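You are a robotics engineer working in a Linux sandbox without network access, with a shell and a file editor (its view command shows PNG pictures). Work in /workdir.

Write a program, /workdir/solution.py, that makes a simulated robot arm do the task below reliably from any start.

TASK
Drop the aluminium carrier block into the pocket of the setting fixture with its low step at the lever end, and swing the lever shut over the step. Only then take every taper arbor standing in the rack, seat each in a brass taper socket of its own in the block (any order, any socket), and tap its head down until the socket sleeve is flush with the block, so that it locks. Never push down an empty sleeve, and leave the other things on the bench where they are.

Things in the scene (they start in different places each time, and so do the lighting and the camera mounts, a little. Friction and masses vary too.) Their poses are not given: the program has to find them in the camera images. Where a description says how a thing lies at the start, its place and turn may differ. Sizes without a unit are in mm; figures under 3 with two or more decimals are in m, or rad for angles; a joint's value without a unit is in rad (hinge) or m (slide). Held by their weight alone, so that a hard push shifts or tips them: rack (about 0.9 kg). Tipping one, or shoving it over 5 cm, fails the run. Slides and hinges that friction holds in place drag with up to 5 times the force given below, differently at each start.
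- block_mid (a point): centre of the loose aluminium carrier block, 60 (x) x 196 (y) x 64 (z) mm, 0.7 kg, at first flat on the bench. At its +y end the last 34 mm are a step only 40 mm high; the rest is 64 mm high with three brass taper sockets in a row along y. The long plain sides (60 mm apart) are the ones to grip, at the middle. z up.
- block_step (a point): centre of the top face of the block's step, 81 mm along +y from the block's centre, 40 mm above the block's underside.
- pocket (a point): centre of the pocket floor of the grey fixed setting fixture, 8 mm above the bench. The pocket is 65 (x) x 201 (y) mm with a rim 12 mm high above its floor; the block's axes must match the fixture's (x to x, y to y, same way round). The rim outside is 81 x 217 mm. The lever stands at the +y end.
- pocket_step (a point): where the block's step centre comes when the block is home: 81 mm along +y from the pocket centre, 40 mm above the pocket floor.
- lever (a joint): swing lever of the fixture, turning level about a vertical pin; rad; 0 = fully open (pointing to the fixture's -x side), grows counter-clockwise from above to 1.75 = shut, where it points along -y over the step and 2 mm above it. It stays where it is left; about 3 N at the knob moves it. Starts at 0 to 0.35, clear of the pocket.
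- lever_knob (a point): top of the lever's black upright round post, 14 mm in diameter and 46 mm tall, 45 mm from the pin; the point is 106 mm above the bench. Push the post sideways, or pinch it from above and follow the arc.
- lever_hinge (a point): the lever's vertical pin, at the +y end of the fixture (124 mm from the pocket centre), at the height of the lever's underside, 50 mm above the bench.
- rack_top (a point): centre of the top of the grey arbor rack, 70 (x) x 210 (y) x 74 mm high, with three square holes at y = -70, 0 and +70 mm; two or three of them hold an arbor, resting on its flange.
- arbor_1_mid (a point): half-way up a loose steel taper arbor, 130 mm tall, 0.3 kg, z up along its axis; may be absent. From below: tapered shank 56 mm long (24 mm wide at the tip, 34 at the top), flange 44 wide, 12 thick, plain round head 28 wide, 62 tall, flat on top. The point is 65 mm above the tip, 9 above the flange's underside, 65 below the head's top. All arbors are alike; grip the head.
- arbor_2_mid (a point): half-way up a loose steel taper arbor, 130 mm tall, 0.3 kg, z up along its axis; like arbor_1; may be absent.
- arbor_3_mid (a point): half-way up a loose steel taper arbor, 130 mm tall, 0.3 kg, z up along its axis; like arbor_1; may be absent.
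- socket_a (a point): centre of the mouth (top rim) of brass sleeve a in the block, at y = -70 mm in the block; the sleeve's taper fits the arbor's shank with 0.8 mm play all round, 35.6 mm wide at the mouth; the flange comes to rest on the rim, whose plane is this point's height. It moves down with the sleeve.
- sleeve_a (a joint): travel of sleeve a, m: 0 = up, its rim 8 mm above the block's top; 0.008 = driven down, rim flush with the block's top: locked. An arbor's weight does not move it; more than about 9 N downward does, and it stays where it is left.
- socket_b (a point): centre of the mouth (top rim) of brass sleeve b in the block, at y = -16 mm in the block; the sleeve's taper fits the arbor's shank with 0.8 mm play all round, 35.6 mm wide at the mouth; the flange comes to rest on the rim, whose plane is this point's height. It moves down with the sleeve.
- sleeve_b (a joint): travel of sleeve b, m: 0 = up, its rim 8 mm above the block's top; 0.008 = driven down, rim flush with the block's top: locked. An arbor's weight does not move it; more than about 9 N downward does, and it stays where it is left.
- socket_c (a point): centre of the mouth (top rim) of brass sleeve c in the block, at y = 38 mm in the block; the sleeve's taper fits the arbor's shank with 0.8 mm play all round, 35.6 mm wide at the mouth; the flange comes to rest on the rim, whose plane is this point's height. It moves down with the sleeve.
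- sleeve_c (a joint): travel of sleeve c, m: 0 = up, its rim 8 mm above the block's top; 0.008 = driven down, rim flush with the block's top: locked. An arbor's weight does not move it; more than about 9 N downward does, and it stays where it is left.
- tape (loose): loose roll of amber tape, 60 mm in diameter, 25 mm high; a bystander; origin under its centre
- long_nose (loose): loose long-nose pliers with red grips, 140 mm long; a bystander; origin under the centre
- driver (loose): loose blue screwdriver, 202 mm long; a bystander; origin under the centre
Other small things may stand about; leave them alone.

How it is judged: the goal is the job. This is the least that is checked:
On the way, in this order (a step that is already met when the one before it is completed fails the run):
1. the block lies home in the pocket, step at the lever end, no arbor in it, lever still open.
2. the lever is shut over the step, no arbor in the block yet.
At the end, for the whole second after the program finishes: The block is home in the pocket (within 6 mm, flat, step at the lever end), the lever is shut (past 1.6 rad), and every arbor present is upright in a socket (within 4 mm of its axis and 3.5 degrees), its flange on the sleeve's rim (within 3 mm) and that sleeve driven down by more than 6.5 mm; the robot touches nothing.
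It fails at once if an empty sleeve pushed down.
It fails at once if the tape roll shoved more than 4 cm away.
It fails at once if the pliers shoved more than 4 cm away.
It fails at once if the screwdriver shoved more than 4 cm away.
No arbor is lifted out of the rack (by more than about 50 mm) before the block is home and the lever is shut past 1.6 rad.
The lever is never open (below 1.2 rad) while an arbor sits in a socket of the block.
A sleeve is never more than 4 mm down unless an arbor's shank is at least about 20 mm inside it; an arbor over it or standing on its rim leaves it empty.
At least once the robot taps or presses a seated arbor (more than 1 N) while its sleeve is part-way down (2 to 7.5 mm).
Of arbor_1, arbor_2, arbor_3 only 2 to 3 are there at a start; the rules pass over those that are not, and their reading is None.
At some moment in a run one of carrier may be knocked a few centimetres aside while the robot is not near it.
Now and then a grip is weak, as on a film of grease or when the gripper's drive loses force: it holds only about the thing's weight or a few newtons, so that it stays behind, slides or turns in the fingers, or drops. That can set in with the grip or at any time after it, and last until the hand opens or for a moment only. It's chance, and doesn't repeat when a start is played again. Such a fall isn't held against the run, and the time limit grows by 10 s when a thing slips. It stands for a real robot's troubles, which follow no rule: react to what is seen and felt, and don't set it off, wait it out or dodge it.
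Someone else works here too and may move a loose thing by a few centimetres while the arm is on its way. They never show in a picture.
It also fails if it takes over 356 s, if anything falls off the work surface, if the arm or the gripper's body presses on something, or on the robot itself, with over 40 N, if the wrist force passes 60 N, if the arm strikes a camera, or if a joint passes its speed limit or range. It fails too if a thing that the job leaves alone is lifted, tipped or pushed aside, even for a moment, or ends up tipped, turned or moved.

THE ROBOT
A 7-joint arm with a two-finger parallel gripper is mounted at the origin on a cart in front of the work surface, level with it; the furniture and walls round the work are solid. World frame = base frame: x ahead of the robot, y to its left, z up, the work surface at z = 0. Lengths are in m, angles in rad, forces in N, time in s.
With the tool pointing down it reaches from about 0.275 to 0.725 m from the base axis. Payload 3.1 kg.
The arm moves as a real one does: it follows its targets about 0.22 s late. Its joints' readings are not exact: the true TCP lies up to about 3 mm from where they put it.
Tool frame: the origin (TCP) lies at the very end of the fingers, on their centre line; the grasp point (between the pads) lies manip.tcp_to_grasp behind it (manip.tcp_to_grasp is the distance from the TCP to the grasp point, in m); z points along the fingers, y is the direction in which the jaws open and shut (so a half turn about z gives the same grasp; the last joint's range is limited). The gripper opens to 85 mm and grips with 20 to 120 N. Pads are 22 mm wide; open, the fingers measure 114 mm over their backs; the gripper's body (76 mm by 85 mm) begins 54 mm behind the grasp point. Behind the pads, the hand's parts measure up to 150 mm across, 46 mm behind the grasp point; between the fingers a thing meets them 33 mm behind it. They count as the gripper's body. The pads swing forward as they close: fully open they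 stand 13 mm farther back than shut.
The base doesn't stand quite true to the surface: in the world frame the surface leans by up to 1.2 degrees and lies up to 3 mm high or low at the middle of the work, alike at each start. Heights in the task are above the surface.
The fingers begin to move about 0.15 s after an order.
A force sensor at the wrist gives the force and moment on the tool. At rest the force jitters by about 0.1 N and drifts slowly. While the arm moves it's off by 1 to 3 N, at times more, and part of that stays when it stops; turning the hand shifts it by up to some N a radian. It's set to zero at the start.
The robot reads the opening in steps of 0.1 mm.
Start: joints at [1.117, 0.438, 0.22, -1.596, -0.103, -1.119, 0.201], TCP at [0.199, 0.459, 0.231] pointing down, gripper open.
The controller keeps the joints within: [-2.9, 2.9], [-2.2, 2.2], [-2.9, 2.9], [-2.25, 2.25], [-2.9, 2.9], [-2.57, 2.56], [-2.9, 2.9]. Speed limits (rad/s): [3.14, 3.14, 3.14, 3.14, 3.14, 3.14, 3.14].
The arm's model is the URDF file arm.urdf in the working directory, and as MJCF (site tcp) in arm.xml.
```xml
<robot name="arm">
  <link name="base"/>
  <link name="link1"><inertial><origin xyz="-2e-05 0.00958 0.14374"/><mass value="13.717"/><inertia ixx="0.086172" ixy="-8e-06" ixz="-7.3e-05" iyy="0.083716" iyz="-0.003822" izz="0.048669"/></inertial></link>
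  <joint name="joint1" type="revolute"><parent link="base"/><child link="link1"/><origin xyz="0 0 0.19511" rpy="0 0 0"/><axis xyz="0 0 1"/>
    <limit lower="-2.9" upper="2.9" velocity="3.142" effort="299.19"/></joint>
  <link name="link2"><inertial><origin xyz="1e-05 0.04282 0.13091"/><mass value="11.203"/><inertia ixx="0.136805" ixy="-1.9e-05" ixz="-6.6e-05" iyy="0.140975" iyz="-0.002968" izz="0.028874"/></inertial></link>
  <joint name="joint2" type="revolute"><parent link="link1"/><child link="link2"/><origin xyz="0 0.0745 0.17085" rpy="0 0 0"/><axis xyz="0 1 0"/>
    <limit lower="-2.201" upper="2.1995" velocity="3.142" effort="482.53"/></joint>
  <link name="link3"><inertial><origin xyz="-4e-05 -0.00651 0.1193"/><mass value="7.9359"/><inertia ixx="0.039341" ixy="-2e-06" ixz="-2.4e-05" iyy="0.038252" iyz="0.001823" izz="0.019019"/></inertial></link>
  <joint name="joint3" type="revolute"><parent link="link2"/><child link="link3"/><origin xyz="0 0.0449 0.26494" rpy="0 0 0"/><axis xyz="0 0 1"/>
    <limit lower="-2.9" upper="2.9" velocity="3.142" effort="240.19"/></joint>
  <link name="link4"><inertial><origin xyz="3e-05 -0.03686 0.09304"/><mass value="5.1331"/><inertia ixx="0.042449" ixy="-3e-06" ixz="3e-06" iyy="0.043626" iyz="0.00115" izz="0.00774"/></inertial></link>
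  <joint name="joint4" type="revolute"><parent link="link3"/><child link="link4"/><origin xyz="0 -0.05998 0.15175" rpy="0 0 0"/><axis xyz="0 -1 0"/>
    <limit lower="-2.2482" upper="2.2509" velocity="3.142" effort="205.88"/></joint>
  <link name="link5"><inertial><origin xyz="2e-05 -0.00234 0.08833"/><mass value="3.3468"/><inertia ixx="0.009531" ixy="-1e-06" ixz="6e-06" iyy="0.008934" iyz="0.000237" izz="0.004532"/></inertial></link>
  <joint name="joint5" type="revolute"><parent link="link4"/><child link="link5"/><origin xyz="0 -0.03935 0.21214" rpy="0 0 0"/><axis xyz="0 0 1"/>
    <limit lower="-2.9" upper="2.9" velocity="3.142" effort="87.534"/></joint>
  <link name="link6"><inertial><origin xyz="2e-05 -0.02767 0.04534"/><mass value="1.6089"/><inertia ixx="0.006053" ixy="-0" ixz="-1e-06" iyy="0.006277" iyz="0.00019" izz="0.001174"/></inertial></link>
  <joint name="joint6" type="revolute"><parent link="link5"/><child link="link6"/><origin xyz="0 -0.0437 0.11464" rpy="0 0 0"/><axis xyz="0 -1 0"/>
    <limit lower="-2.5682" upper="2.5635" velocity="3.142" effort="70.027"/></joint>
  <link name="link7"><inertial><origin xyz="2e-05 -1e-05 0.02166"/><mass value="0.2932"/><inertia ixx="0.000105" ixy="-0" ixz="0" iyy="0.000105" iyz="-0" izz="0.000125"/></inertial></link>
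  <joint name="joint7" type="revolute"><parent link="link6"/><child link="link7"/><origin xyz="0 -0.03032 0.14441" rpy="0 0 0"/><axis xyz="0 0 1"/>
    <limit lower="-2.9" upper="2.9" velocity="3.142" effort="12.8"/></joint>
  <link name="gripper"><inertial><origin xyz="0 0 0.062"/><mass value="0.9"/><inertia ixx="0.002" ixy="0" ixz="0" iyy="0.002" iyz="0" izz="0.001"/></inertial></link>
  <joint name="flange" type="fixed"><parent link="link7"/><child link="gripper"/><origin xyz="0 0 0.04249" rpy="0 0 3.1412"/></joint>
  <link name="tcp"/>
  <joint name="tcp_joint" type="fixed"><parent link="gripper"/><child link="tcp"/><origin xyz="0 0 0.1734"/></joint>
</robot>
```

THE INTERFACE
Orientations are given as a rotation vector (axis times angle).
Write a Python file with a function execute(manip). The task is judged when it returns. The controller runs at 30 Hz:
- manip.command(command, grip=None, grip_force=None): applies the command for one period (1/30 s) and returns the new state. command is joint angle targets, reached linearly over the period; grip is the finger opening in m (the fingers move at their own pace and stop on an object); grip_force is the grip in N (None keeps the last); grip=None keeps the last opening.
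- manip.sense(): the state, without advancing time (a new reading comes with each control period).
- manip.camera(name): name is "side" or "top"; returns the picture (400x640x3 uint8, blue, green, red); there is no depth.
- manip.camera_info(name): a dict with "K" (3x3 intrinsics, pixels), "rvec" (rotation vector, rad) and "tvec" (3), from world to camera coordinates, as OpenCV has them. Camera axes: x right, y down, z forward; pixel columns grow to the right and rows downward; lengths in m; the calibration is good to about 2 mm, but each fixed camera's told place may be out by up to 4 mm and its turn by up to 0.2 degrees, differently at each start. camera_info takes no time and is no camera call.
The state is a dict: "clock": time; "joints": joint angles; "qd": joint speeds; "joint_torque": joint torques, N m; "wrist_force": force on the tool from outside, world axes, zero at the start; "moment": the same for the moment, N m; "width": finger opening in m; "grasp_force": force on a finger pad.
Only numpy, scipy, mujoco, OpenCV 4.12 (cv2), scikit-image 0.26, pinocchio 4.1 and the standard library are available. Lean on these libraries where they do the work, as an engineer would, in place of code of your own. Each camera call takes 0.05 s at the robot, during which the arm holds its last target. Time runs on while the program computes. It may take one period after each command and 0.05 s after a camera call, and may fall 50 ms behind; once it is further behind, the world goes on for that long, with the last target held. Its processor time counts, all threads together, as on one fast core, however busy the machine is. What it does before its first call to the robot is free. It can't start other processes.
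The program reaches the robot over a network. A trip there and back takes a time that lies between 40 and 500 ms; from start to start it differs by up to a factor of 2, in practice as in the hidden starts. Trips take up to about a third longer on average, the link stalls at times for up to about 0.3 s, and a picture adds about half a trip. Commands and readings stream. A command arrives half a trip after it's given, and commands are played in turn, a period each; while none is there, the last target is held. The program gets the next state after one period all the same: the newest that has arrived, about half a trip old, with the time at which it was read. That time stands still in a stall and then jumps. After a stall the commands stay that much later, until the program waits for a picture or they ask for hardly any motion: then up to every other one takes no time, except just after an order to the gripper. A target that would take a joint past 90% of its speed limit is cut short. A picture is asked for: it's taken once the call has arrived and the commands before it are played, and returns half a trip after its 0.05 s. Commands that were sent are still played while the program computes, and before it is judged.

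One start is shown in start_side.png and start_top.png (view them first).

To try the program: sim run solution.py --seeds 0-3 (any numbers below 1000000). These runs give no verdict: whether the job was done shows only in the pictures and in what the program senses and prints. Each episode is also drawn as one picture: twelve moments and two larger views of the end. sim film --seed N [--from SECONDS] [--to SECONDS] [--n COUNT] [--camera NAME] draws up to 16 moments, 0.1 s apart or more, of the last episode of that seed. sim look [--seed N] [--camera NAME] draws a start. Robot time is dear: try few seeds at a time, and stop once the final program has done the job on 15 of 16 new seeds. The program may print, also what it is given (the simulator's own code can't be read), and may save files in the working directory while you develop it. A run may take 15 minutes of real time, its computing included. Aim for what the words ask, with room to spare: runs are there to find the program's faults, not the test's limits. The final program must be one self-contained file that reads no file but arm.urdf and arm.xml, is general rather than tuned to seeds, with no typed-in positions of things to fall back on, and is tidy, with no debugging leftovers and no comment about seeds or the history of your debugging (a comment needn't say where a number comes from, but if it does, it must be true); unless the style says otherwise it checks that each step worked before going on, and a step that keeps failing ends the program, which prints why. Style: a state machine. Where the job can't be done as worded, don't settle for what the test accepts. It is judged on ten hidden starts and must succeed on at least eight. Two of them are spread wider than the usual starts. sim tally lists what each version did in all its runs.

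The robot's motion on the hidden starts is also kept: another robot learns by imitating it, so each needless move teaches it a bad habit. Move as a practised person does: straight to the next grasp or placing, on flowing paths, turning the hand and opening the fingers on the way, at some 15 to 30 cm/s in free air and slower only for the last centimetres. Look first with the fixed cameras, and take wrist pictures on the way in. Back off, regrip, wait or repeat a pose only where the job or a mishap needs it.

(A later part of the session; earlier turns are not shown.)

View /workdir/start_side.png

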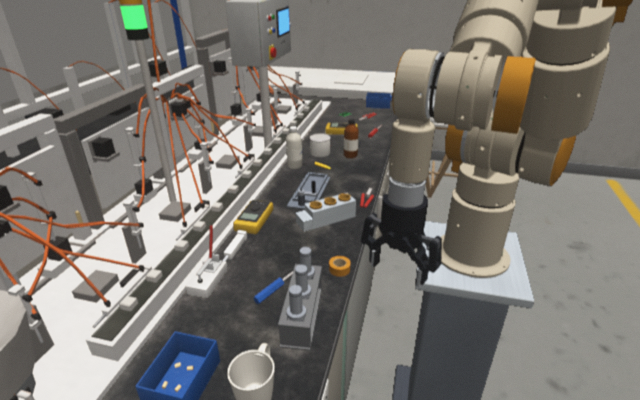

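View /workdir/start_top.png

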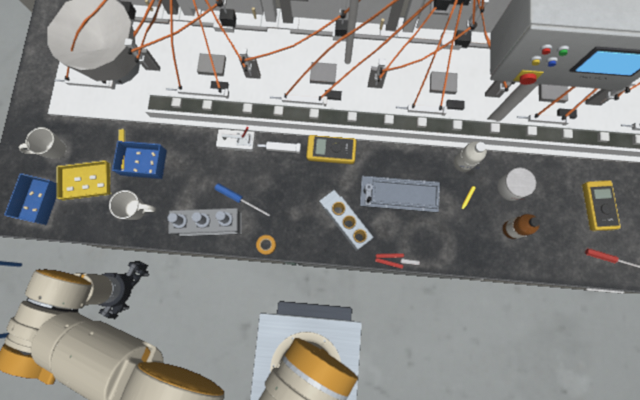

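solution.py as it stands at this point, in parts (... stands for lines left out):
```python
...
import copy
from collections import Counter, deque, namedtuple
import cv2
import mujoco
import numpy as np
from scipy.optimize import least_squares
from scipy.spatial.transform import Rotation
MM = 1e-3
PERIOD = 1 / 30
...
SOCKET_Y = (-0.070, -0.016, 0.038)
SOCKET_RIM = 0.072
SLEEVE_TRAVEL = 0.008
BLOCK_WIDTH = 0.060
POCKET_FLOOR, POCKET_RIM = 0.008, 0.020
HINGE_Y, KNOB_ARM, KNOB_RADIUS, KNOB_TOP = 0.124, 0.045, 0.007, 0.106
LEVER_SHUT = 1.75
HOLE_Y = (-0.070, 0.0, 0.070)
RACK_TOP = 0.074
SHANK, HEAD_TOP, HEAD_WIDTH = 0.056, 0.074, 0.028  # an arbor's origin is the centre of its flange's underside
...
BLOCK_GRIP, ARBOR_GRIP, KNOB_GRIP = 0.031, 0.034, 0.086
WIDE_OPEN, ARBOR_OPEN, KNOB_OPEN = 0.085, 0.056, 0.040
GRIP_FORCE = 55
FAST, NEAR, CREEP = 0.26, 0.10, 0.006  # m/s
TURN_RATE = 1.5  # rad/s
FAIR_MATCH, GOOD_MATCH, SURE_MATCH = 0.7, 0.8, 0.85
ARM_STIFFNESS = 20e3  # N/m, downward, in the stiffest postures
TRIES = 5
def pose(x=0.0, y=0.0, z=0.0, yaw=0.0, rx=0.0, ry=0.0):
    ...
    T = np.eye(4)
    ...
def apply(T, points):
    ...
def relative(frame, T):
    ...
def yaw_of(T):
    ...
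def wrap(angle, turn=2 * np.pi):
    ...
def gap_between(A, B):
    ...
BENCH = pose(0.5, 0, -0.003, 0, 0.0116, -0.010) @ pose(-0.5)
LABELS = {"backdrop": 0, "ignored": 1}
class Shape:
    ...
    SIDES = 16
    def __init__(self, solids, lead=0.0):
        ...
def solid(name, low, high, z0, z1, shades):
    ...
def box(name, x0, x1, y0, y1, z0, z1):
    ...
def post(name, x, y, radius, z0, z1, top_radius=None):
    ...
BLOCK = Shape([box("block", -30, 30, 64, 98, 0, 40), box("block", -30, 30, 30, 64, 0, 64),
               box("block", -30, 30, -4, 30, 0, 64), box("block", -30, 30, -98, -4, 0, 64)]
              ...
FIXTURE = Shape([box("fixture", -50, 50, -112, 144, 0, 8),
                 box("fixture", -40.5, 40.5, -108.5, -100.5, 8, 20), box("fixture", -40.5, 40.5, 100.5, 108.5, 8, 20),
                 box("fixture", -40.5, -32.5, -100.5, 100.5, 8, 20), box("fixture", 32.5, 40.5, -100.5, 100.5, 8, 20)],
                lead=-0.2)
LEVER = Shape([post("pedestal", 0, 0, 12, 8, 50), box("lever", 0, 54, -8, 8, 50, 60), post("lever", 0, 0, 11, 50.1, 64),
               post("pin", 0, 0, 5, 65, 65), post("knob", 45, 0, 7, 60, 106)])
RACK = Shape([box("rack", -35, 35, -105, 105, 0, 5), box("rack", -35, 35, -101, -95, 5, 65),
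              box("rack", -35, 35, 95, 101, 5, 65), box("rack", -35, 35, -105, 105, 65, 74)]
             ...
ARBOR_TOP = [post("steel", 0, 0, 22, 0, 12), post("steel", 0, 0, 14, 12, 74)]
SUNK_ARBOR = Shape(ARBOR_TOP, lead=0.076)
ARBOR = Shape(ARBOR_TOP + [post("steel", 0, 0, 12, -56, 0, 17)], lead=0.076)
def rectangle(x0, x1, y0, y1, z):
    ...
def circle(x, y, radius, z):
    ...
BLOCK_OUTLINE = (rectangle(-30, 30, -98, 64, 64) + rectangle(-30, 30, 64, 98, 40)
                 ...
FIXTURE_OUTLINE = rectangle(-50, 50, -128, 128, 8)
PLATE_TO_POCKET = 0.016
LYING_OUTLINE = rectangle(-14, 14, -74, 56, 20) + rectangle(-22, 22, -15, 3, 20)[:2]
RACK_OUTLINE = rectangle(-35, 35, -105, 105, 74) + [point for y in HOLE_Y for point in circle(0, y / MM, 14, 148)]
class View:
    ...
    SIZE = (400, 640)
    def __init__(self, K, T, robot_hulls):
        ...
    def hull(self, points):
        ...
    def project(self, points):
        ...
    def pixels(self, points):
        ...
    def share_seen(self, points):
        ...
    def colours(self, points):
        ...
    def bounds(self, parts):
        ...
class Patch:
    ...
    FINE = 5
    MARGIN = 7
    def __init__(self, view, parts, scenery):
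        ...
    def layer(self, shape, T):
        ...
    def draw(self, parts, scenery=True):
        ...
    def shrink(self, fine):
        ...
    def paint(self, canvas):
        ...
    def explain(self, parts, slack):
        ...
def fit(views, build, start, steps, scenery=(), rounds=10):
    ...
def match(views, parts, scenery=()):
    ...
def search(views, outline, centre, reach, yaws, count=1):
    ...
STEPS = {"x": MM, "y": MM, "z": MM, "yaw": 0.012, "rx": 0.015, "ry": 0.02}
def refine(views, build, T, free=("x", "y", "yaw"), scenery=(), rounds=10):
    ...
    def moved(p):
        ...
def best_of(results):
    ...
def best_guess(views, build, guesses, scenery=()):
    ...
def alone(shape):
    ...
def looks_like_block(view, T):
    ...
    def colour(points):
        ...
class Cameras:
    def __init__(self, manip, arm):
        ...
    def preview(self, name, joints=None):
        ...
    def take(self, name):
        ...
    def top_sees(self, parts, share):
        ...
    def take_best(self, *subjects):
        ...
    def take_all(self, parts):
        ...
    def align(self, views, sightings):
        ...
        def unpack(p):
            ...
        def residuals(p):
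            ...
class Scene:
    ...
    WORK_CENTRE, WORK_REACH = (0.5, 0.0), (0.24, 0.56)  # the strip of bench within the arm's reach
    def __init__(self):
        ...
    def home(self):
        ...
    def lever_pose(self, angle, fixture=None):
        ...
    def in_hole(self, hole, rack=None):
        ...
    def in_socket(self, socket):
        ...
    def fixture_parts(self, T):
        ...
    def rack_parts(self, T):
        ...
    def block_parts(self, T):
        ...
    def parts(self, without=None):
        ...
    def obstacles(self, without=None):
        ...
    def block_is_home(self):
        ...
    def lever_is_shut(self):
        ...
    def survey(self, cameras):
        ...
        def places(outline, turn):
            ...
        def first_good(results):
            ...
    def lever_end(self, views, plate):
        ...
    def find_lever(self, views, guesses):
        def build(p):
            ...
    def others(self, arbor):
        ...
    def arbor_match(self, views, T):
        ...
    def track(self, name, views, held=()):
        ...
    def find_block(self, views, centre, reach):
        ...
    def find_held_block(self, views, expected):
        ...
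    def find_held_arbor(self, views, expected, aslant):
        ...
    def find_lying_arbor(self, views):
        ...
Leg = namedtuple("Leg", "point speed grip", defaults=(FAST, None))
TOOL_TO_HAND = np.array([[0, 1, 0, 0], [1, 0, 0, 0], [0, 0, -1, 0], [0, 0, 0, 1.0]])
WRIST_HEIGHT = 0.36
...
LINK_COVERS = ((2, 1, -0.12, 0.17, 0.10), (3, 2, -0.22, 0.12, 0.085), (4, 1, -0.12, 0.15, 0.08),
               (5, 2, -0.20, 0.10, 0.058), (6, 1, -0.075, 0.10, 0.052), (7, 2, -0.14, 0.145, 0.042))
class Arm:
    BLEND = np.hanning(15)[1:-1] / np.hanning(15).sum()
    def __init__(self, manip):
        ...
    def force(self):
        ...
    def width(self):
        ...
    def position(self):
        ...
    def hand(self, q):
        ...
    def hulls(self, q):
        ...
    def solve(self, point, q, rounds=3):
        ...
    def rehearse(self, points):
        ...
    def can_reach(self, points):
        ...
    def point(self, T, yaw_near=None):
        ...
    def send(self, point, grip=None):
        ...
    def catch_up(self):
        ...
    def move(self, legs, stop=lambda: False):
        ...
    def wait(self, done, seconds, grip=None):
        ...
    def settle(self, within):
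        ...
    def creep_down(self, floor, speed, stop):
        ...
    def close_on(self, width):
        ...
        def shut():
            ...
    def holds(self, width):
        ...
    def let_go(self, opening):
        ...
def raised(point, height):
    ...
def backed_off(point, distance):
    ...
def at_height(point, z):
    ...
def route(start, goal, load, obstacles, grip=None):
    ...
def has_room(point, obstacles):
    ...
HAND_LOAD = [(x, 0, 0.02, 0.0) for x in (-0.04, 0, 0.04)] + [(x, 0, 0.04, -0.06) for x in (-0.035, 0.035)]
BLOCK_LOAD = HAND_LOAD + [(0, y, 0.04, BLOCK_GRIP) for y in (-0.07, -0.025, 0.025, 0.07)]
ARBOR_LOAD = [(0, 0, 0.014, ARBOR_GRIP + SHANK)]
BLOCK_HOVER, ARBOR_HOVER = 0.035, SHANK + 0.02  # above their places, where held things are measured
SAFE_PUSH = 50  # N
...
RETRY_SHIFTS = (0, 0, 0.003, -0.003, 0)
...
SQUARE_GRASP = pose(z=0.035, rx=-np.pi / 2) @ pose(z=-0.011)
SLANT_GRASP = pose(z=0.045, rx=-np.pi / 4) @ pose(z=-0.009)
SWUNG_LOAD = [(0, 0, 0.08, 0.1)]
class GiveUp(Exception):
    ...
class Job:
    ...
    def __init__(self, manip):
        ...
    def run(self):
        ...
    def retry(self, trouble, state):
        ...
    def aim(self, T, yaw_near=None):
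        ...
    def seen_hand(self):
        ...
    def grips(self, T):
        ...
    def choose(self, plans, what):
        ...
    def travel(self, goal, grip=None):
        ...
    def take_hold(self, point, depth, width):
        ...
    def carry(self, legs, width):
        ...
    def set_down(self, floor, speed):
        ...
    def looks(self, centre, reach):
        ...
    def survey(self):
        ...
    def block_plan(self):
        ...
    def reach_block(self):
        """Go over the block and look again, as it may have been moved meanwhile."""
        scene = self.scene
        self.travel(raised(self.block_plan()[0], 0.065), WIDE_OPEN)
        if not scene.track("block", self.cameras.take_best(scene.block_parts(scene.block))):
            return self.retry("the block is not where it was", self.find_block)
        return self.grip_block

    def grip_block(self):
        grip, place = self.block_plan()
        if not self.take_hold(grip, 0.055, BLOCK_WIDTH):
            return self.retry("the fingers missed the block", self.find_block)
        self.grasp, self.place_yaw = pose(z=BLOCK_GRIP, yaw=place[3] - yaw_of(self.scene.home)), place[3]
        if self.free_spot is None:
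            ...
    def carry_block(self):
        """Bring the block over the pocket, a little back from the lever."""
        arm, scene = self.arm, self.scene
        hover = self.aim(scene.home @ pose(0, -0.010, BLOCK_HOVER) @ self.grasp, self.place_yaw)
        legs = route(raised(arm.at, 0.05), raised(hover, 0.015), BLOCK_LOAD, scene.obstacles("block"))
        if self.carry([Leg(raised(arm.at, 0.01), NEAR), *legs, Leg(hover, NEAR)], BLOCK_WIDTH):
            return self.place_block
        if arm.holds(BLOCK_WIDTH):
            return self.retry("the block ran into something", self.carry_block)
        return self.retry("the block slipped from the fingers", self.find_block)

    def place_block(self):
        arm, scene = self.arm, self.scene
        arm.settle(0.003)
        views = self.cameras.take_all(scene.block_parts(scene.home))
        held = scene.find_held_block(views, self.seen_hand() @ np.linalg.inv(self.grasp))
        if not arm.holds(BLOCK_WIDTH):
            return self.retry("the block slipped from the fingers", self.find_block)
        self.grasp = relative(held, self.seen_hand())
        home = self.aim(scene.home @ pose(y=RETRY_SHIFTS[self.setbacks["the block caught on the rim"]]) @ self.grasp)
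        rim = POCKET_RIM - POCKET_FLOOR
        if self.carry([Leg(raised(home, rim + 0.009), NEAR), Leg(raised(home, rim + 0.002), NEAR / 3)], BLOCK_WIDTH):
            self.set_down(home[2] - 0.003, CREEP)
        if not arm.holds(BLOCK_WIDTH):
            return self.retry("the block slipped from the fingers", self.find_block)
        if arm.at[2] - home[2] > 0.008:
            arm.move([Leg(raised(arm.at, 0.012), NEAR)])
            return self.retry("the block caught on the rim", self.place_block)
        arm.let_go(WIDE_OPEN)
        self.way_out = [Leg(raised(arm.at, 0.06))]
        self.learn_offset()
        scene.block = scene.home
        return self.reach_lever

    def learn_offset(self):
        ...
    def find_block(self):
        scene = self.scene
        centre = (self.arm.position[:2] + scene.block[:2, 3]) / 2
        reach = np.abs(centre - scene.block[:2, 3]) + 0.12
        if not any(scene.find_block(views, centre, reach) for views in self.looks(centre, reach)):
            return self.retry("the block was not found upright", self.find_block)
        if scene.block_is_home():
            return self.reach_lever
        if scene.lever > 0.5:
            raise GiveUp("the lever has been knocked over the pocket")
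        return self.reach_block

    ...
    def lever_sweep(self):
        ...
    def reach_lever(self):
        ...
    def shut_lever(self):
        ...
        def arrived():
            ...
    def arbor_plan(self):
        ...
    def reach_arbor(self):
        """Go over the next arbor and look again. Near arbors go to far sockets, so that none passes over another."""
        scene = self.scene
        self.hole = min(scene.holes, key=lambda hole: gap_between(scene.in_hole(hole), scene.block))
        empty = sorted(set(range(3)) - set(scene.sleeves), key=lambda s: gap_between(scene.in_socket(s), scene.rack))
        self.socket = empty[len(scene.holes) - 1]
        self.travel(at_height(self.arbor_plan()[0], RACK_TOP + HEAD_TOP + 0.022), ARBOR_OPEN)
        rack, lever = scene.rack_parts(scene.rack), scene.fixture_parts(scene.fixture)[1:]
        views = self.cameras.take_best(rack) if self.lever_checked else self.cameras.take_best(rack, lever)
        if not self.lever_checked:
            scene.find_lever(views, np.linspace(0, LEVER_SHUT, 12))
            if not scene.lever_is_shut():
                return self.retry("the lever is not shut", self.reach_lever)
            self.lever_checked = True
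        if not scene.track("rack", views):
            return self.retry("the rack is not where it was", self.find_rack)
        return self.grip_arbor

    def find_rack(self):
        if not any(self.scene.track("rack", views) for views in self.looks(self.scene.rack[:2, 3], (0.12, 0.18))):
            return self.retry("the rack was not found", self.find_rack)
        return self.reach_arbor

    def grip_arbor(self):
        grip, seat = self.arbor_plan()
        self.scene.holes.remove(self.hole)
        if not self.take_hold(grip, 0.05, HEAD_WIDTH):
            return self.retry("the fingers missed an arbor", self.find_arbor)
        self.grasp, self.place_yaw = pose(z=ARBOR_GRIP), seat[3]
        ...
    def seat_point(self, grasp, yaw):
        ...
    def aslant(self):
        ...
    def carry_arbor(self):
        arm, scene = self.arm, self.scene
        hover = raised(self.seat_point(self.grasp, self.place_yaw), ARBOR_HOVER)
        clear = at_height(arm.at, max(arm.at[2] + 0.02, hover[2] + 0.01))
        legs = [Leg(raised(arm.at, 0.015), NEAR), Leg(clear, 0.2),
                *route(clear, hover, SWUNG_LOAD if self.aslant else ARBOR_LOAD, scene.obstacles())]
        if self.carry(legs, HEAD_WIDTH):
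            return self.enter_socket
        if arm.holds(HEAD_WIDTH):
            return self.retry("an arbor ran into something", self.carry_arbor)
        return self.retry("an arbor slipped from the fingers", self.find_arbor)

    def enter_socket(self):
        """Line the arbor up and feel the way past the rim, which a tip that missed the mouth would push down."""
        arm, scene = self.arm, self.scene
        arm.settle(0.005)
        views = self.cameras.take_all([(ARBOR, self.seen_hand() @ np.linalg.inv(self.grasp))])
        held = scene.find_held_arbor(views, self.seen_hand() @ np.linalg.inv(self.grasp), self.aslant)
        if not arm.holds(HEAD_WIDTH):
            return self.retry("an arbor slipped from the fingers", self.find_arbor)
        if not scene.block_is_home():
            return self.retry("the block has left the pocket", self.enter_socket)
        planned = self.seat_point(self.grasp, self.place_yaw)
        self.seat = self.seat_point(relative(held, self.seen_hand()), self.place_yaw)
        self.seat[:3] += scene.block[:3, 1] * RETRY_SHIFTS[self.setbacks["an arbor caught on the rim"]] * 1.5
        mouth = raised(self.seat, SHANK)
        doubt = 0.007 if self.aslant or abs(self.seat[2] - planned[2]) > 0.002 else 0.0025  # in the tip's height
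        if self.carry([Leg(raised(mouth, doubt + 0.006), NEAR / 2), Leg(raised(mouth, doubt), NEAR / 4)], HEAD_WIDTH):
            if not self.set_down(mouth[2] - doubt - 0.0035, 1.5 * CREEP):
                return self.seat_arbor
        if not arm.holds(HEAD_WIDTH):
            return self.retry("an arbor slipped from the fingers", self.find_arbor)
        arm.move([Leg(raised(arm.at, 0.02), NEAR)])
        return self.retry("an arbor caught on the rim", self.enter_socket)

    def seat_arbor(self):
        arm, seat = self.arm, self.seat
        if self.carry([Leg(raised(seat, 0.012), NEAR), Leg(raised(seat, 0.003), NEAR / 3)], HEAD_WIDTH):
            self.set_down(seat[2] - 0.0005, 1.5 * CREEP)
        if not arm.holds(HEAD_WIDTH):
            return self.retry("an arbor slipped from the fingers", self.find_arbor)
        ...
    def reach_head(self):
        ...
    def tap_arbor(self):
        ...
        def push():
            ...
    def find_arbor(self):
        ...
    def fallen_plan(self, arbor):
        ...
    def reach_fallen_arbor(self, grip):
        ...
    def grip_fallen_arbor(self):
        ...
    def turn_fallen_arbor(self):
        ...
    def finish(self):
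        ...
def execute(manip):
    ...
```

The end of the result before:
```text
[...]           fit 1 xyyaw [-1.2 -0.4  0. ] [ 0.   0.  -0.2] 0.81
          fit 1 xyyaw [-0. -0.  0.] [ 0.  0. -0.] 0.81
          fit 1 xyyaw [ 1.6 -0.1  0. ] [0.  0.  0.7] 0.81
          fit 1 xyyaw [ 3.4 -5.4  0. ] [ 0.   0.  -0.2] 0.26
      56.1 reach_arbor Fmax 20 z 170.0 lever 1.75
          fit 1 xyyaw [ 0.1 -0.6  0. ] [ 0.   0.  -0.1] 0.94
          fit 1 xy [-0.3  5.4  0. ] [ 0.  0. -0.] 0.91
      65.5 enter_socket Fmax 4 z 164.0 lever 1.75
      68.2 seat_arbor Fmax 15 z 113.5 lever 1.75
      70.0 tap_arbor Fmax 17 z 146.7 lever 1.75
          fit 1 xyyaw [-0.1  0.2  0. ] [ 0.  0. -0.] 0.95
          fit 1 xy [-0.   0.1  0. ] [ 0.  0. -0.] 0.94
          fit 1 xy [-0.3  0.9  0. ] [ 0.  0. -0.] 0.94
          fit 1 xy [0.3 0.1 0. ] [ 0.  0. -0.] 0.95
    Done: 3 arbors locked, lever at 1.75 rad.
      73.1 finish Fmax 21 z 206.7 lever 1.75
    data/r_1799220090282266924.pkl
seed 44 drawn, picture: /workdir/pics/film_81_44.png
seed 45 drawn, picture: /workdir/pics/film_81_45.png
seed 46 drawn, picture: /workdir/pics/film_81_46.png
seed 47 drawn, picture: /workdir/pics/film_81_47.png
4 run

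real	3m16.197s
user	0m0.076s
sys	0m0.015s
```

```bash
cd /workdir; cat > t8.py <<'E'
import pickle,sys
from multiprocessing import Pool
exec(open('p1.py').read()+open('p2.py').read())
cv2.setNumThreads(1)
np.set_printoptions(precision=1,suppress=True,linewidth=200)
def load(seed):
    L,S=pickle.load(open(f'data/run{seed}.pkl','rb'))
    class M:
        def sense(s): return L[0][2]
    a=Arm(M())
    def V(s):
        a.state=s['s'];v=View(s['K'][s['n']],s['T'][s['n']],a.hulls(s['q']));v.image=s['im'].astype(np.float32)
        sc=Scene();vars(sc).update(pickle.loads(s['scene']));return v,sc
    return L,S,a,V
def one(seed):
    L,S,a,V=load(seed);o=[]
    try:
        after=[s for s in S if s['state']=='reach_lever'][0];pl=[s for s in S if s['state']=='place_block' and s['n']=='side' and s['s']['clock']<after['s']['clock']][0]
    except IndexError: return ''
    g=[l for l in L if l[0]=='grip_block' and l[2]['clock']<pl['s']['clock']][-1];gz=a.hand(g[2]['joints'])[2,3]
    rel=[l for l in L if l[0]=='place_block' and l[2]['clock']<after['s']['clock'] and l[2]['width']<.0595][-1]
    v,sc=V(after);B=refine([v],alone(BLOCK),sc.home,scenery=sc.parts('block'))[0];gt=relative(B,a.hand(rel[2]['joints']))
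    v,sc=V(pl);H=a.hand(pl['s']['joints']);r=f'{seed} y {sc.fixture[1,3]:.2f} gz {gz*1e3:.1f} relz {gt[2,3]*1e3:.1f} tilt {np.degrees(rel[1][4]):.1f}'
    for z,free in((.031,('x','y','yaw','rx')),(.031,('x','y','yaw')),(gz+.0005,('x','y','yaw')),(gz+.0005,('x','y'))):
        G=pl['grasp'].copy();G[2,3]=z;E=H@np.linalg.inv(G);T,s=refine([v],alone(BLOCK),E,free,sc.parts('block'))
        r+=f' | {(gt-relative(T,H))[:2,3]*1e3} {np.degrees(yaw_of(relative(relative(T,H),gt))):.1f} {s:.3f}'
    o.append(r)
    return '\n'.join(o)
def arb(seed):
    L,S,a,V=load(seed);o=[]
    for s in S:
        if s['state'] in('enter_socket','seat_arbor') and s['n']=='side' and s['grasp'][2,2]>.9:
            t=s['s']['clock'];g=[l for l in L if l[0]=='grip_arbor' and l[2]['clock']<t][-1];gz=a.hand(g[2]['joints'])[2,3]-.074
            nx=[i for i,l in enumerate(L) if l[0]=='tap_arbor' and l[2]['clock']>t]
            if not nx: continue
            i=nx[0];v,sc=V(s);H=pose(*-s['offset'])@a.hand(s['s']['joints']);G=s['grasp'].copy();G[2,3]=gz+.0003;E=H@np.linalg.inv(G)
            sc.track('block',[v],[(ARBOR,E)]);T,m=refine([v],alone(ARBOR),pose(*E[:3,3]),('x','y'),sc.parts())
            Hs=a.hand(L[i-6][2]['joints'])[:3,3]-s['offset'];dF=L[i-6][2]['wrist_force']-L[i+8][2]['wrist_force']
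            true=sc.in_socket(min(range(3),key=lambda k:gap_between(sc.in_socket(k),T)))[:2,3]-Hs[:2]
            o.append(f'{seed} y {H[1,3]:.2f} gz {gz*1e3:.1f} seen {(T-E)[:2,3]*1e3} {m:.2f} used {true*1e3} F {dF}')
    return '\n'.join(o)
if __name__=='__main__':
    seeds=list(map(int,sys.argv[1:]))
    print(*Pool(4).map(one,seeds),sep='\n');print(*Pool(4).map(arb,seeds),sep='\n')
E
OMP_NUM_THREADS=1 python t8.py 4 5 6 7 8 12 13 44 45 46 47
```

```text
4 y -0.30 gz 31.9 relz 33.6 tilt 1.4 | [0.6 0.1] 0.2 0.965 | [0.2 1.8] 0.5 0.963 | [ 1.6 -0.9] 0.5 0.964 | [ 0.9 -1.2] -0.4 0.961
5 y 0.34 gz 32.1 relz 31.8 tilt 0.5 | [-0.7  0.5] -0.0 0.974 | [-1.   1.6] 0.2 0.973 | [-0.   0.1] 0.1 0.973 | [-0.2  0.1] 0.0 0.973
6 y -0.36 gz 32.1 relz 32.5 tilt 1.1 | [-0.5  0.6] -0.0 0.963 | [-1.   3.5] 0.2 0.962 | [0.2 0.3] 0.3 0.961 | [0.  0.3] -0.0 0.961
7 y 0.28 gz 32.0 relz 32.1 tilt -0.0 | [-0.   1.9] 0.2 0.971 | [0.2 1.5] 0.2 0.972 | [ 1.1 -0.1] 0.2 0.971 | [ 0.8 -0.1] -0.5 0.970
8 y -0.34 gz 31.8 relz 32.1 tilt 0.2 | [-0.8  1.3] -0.1 0.954 | [-0.7  2.2] 0.0 0.954 | [-0.5 -0.2] 0.1 0.954 | [-0.8  0.1] -0.4 0.953
12 y 0.26 gz 32.0 relz 31.8 tilt 0.7 | [ 0.2 -0.1] -0.0 0.967 | [-0.2  2.1] 0.4 0.967 | [0.6 0.6] 0.3 0.968 | [0.  0.6] -0.4 0.964
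13 y 0.34 gz 31.5 relz 31.1 tilt -0.1 | [-0.1  0.9] -0.0 0.973 | [-0.2  1.2] -0.0 0.972 | [0.3 0.2] 0.0 0.974 | [0.1 0.2] -0.2 0.973
44 y -0.33 gz 32.1 relz 32.3 tilt 0.5 | [-1.1  0.9] -0.2 0.962 | [-1.3  2.1] -0.1 0.961 | [-1.  -1.1] -0.2 0.963 | [-1.3 -1.1] -0.3 0.963
45 y -0.35 gz 32.0 relz 32.2 tilt -0.4 | [-1.6  3.8] -0.7 0.930 | [-1.3  3.1] -0.6 0.929 | [-0.9 -0.3] -0.7 0.929 | [-0.5 -0.3] -0.4 0.930
46 y -0.38 gz 31.8 relz 37.8 tilt -2.3 | [-4.8 16. ] 0.3 0.964 | [-5.4 23.3] 1.0 0.962 | [-4.8 20.4] 1.0 0.963 | [-4.9 20.4] 1.0 0.963
47 y -0.28 gz 32.5 relz 32.8 tilt 0.9 | [-1.1  3.6] 0.4 0.962 | [-1.5  4.8] 0.4 0.960 | [0.1 0.8] 0.3 0.963 | [-0.2  0.7] -0.2 0.961
4 y -0.31 gz 34.7 seen [-1.4  2.5] 0.89 used [-1.1  4.4] F [-2.2  1.1  4.2]
4 y -0.26 gz 34.7 seen [-0.6  4.9] 0.92 used [0.3 0.3] F [ 0.6 -3.4 -0.9]
5 y 0.38 gz 34.6 seen [-0.4 -2.3] 0.96 used [-0.6 -1.2] F [ 0.4  0.1 -2.5]
5 y 0.33 gz 34.4 seen [-0.5 -2.6] 0.96 used [-0.3 -2.8] F [ 0.7 -1.9 -2.6]
5 y 0.27 gz 34.5 seen [-0.2 -2.4] 0.95 used [-0.4 -2.3] F [-0.2 -2.3  3.7]
6 y -0.43 gz 34.9 seen [-1.9  0.9] 0.76 used [-1.1  0.1] F [-1.1 -0.1 -2.6]
6 y -0.37 gz 34.8 seen [-0.7  0.4] 0.88 used [-0.6  1.9] F [-2.1  3.7  7.9]
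6 y -0.32 gz 34.7 seen [-0.9 -0.4] 0.90 used [-0.8  0.5] F [-2.4  3.6  8.7]
7 y 0.32 gz 34.7 seen [ 0.3 -1.7] 0.96 used [-0.5 -0.6] F [ 0.8 -1.1 -2.3]
7 y 0.27 gz 34.5 seen [ 0.3 -2.5] 0.95 used [-0.1 -2.1] F [ 1.2 -3.1 -2.7]
7 y 0.21 gz 34.6 seen [ 0.3 -1.8] 0.94 used [ 0.  -1.7] F [-0.4 -1.1  3. ]



44 y -0.35 gz 34.4 seen [1.  2.8] 0.81 used [-0.3  5.3] F [-1.   1.5  5. ]
44 y -0.29 gz 34.8 seen [0.5 0.7] 0.90 used [0.3 2.2] F [-0.4 11.   7. ]
45 y -0.37 gz 34.8 seen [ 1.8 -3.6] 0.79 used [ 0.1 -0.2] F [-2.7  4.8  7.7]
45 y -0.31 gz 34.9 seen [1.6 2.9] 0.78 used [ 3.3 -0.7] F [ 2.2  3.7 -1.3]
46 y -0.40 gz 34.6 seen [-0.1  0.3] 0.82 used [-0.6  4.9] F [-5.7  1.   4. ]
46 y -0.34 gz 34.6 seen [ 0.  -0.8] 0.87 used [-0.3  1.6] F [-4.9  3.7  6.4]
47 y -0.35 gz 34.4 seen [2.4 6.3] 0.87 used [4.  0.2] F [ 0.4 -1.5 -3.6]
47 y -0.29 gz 34.7 seen [1.1 4.4] 0.90 used [1.7 5.5] F [-3.4  9.2  7.7]
47 y -0.24 gz 34.7 seen [0.7 2.9] 0.90 used [1.5 4.8] F [-3.1  9.5  9.6]
```

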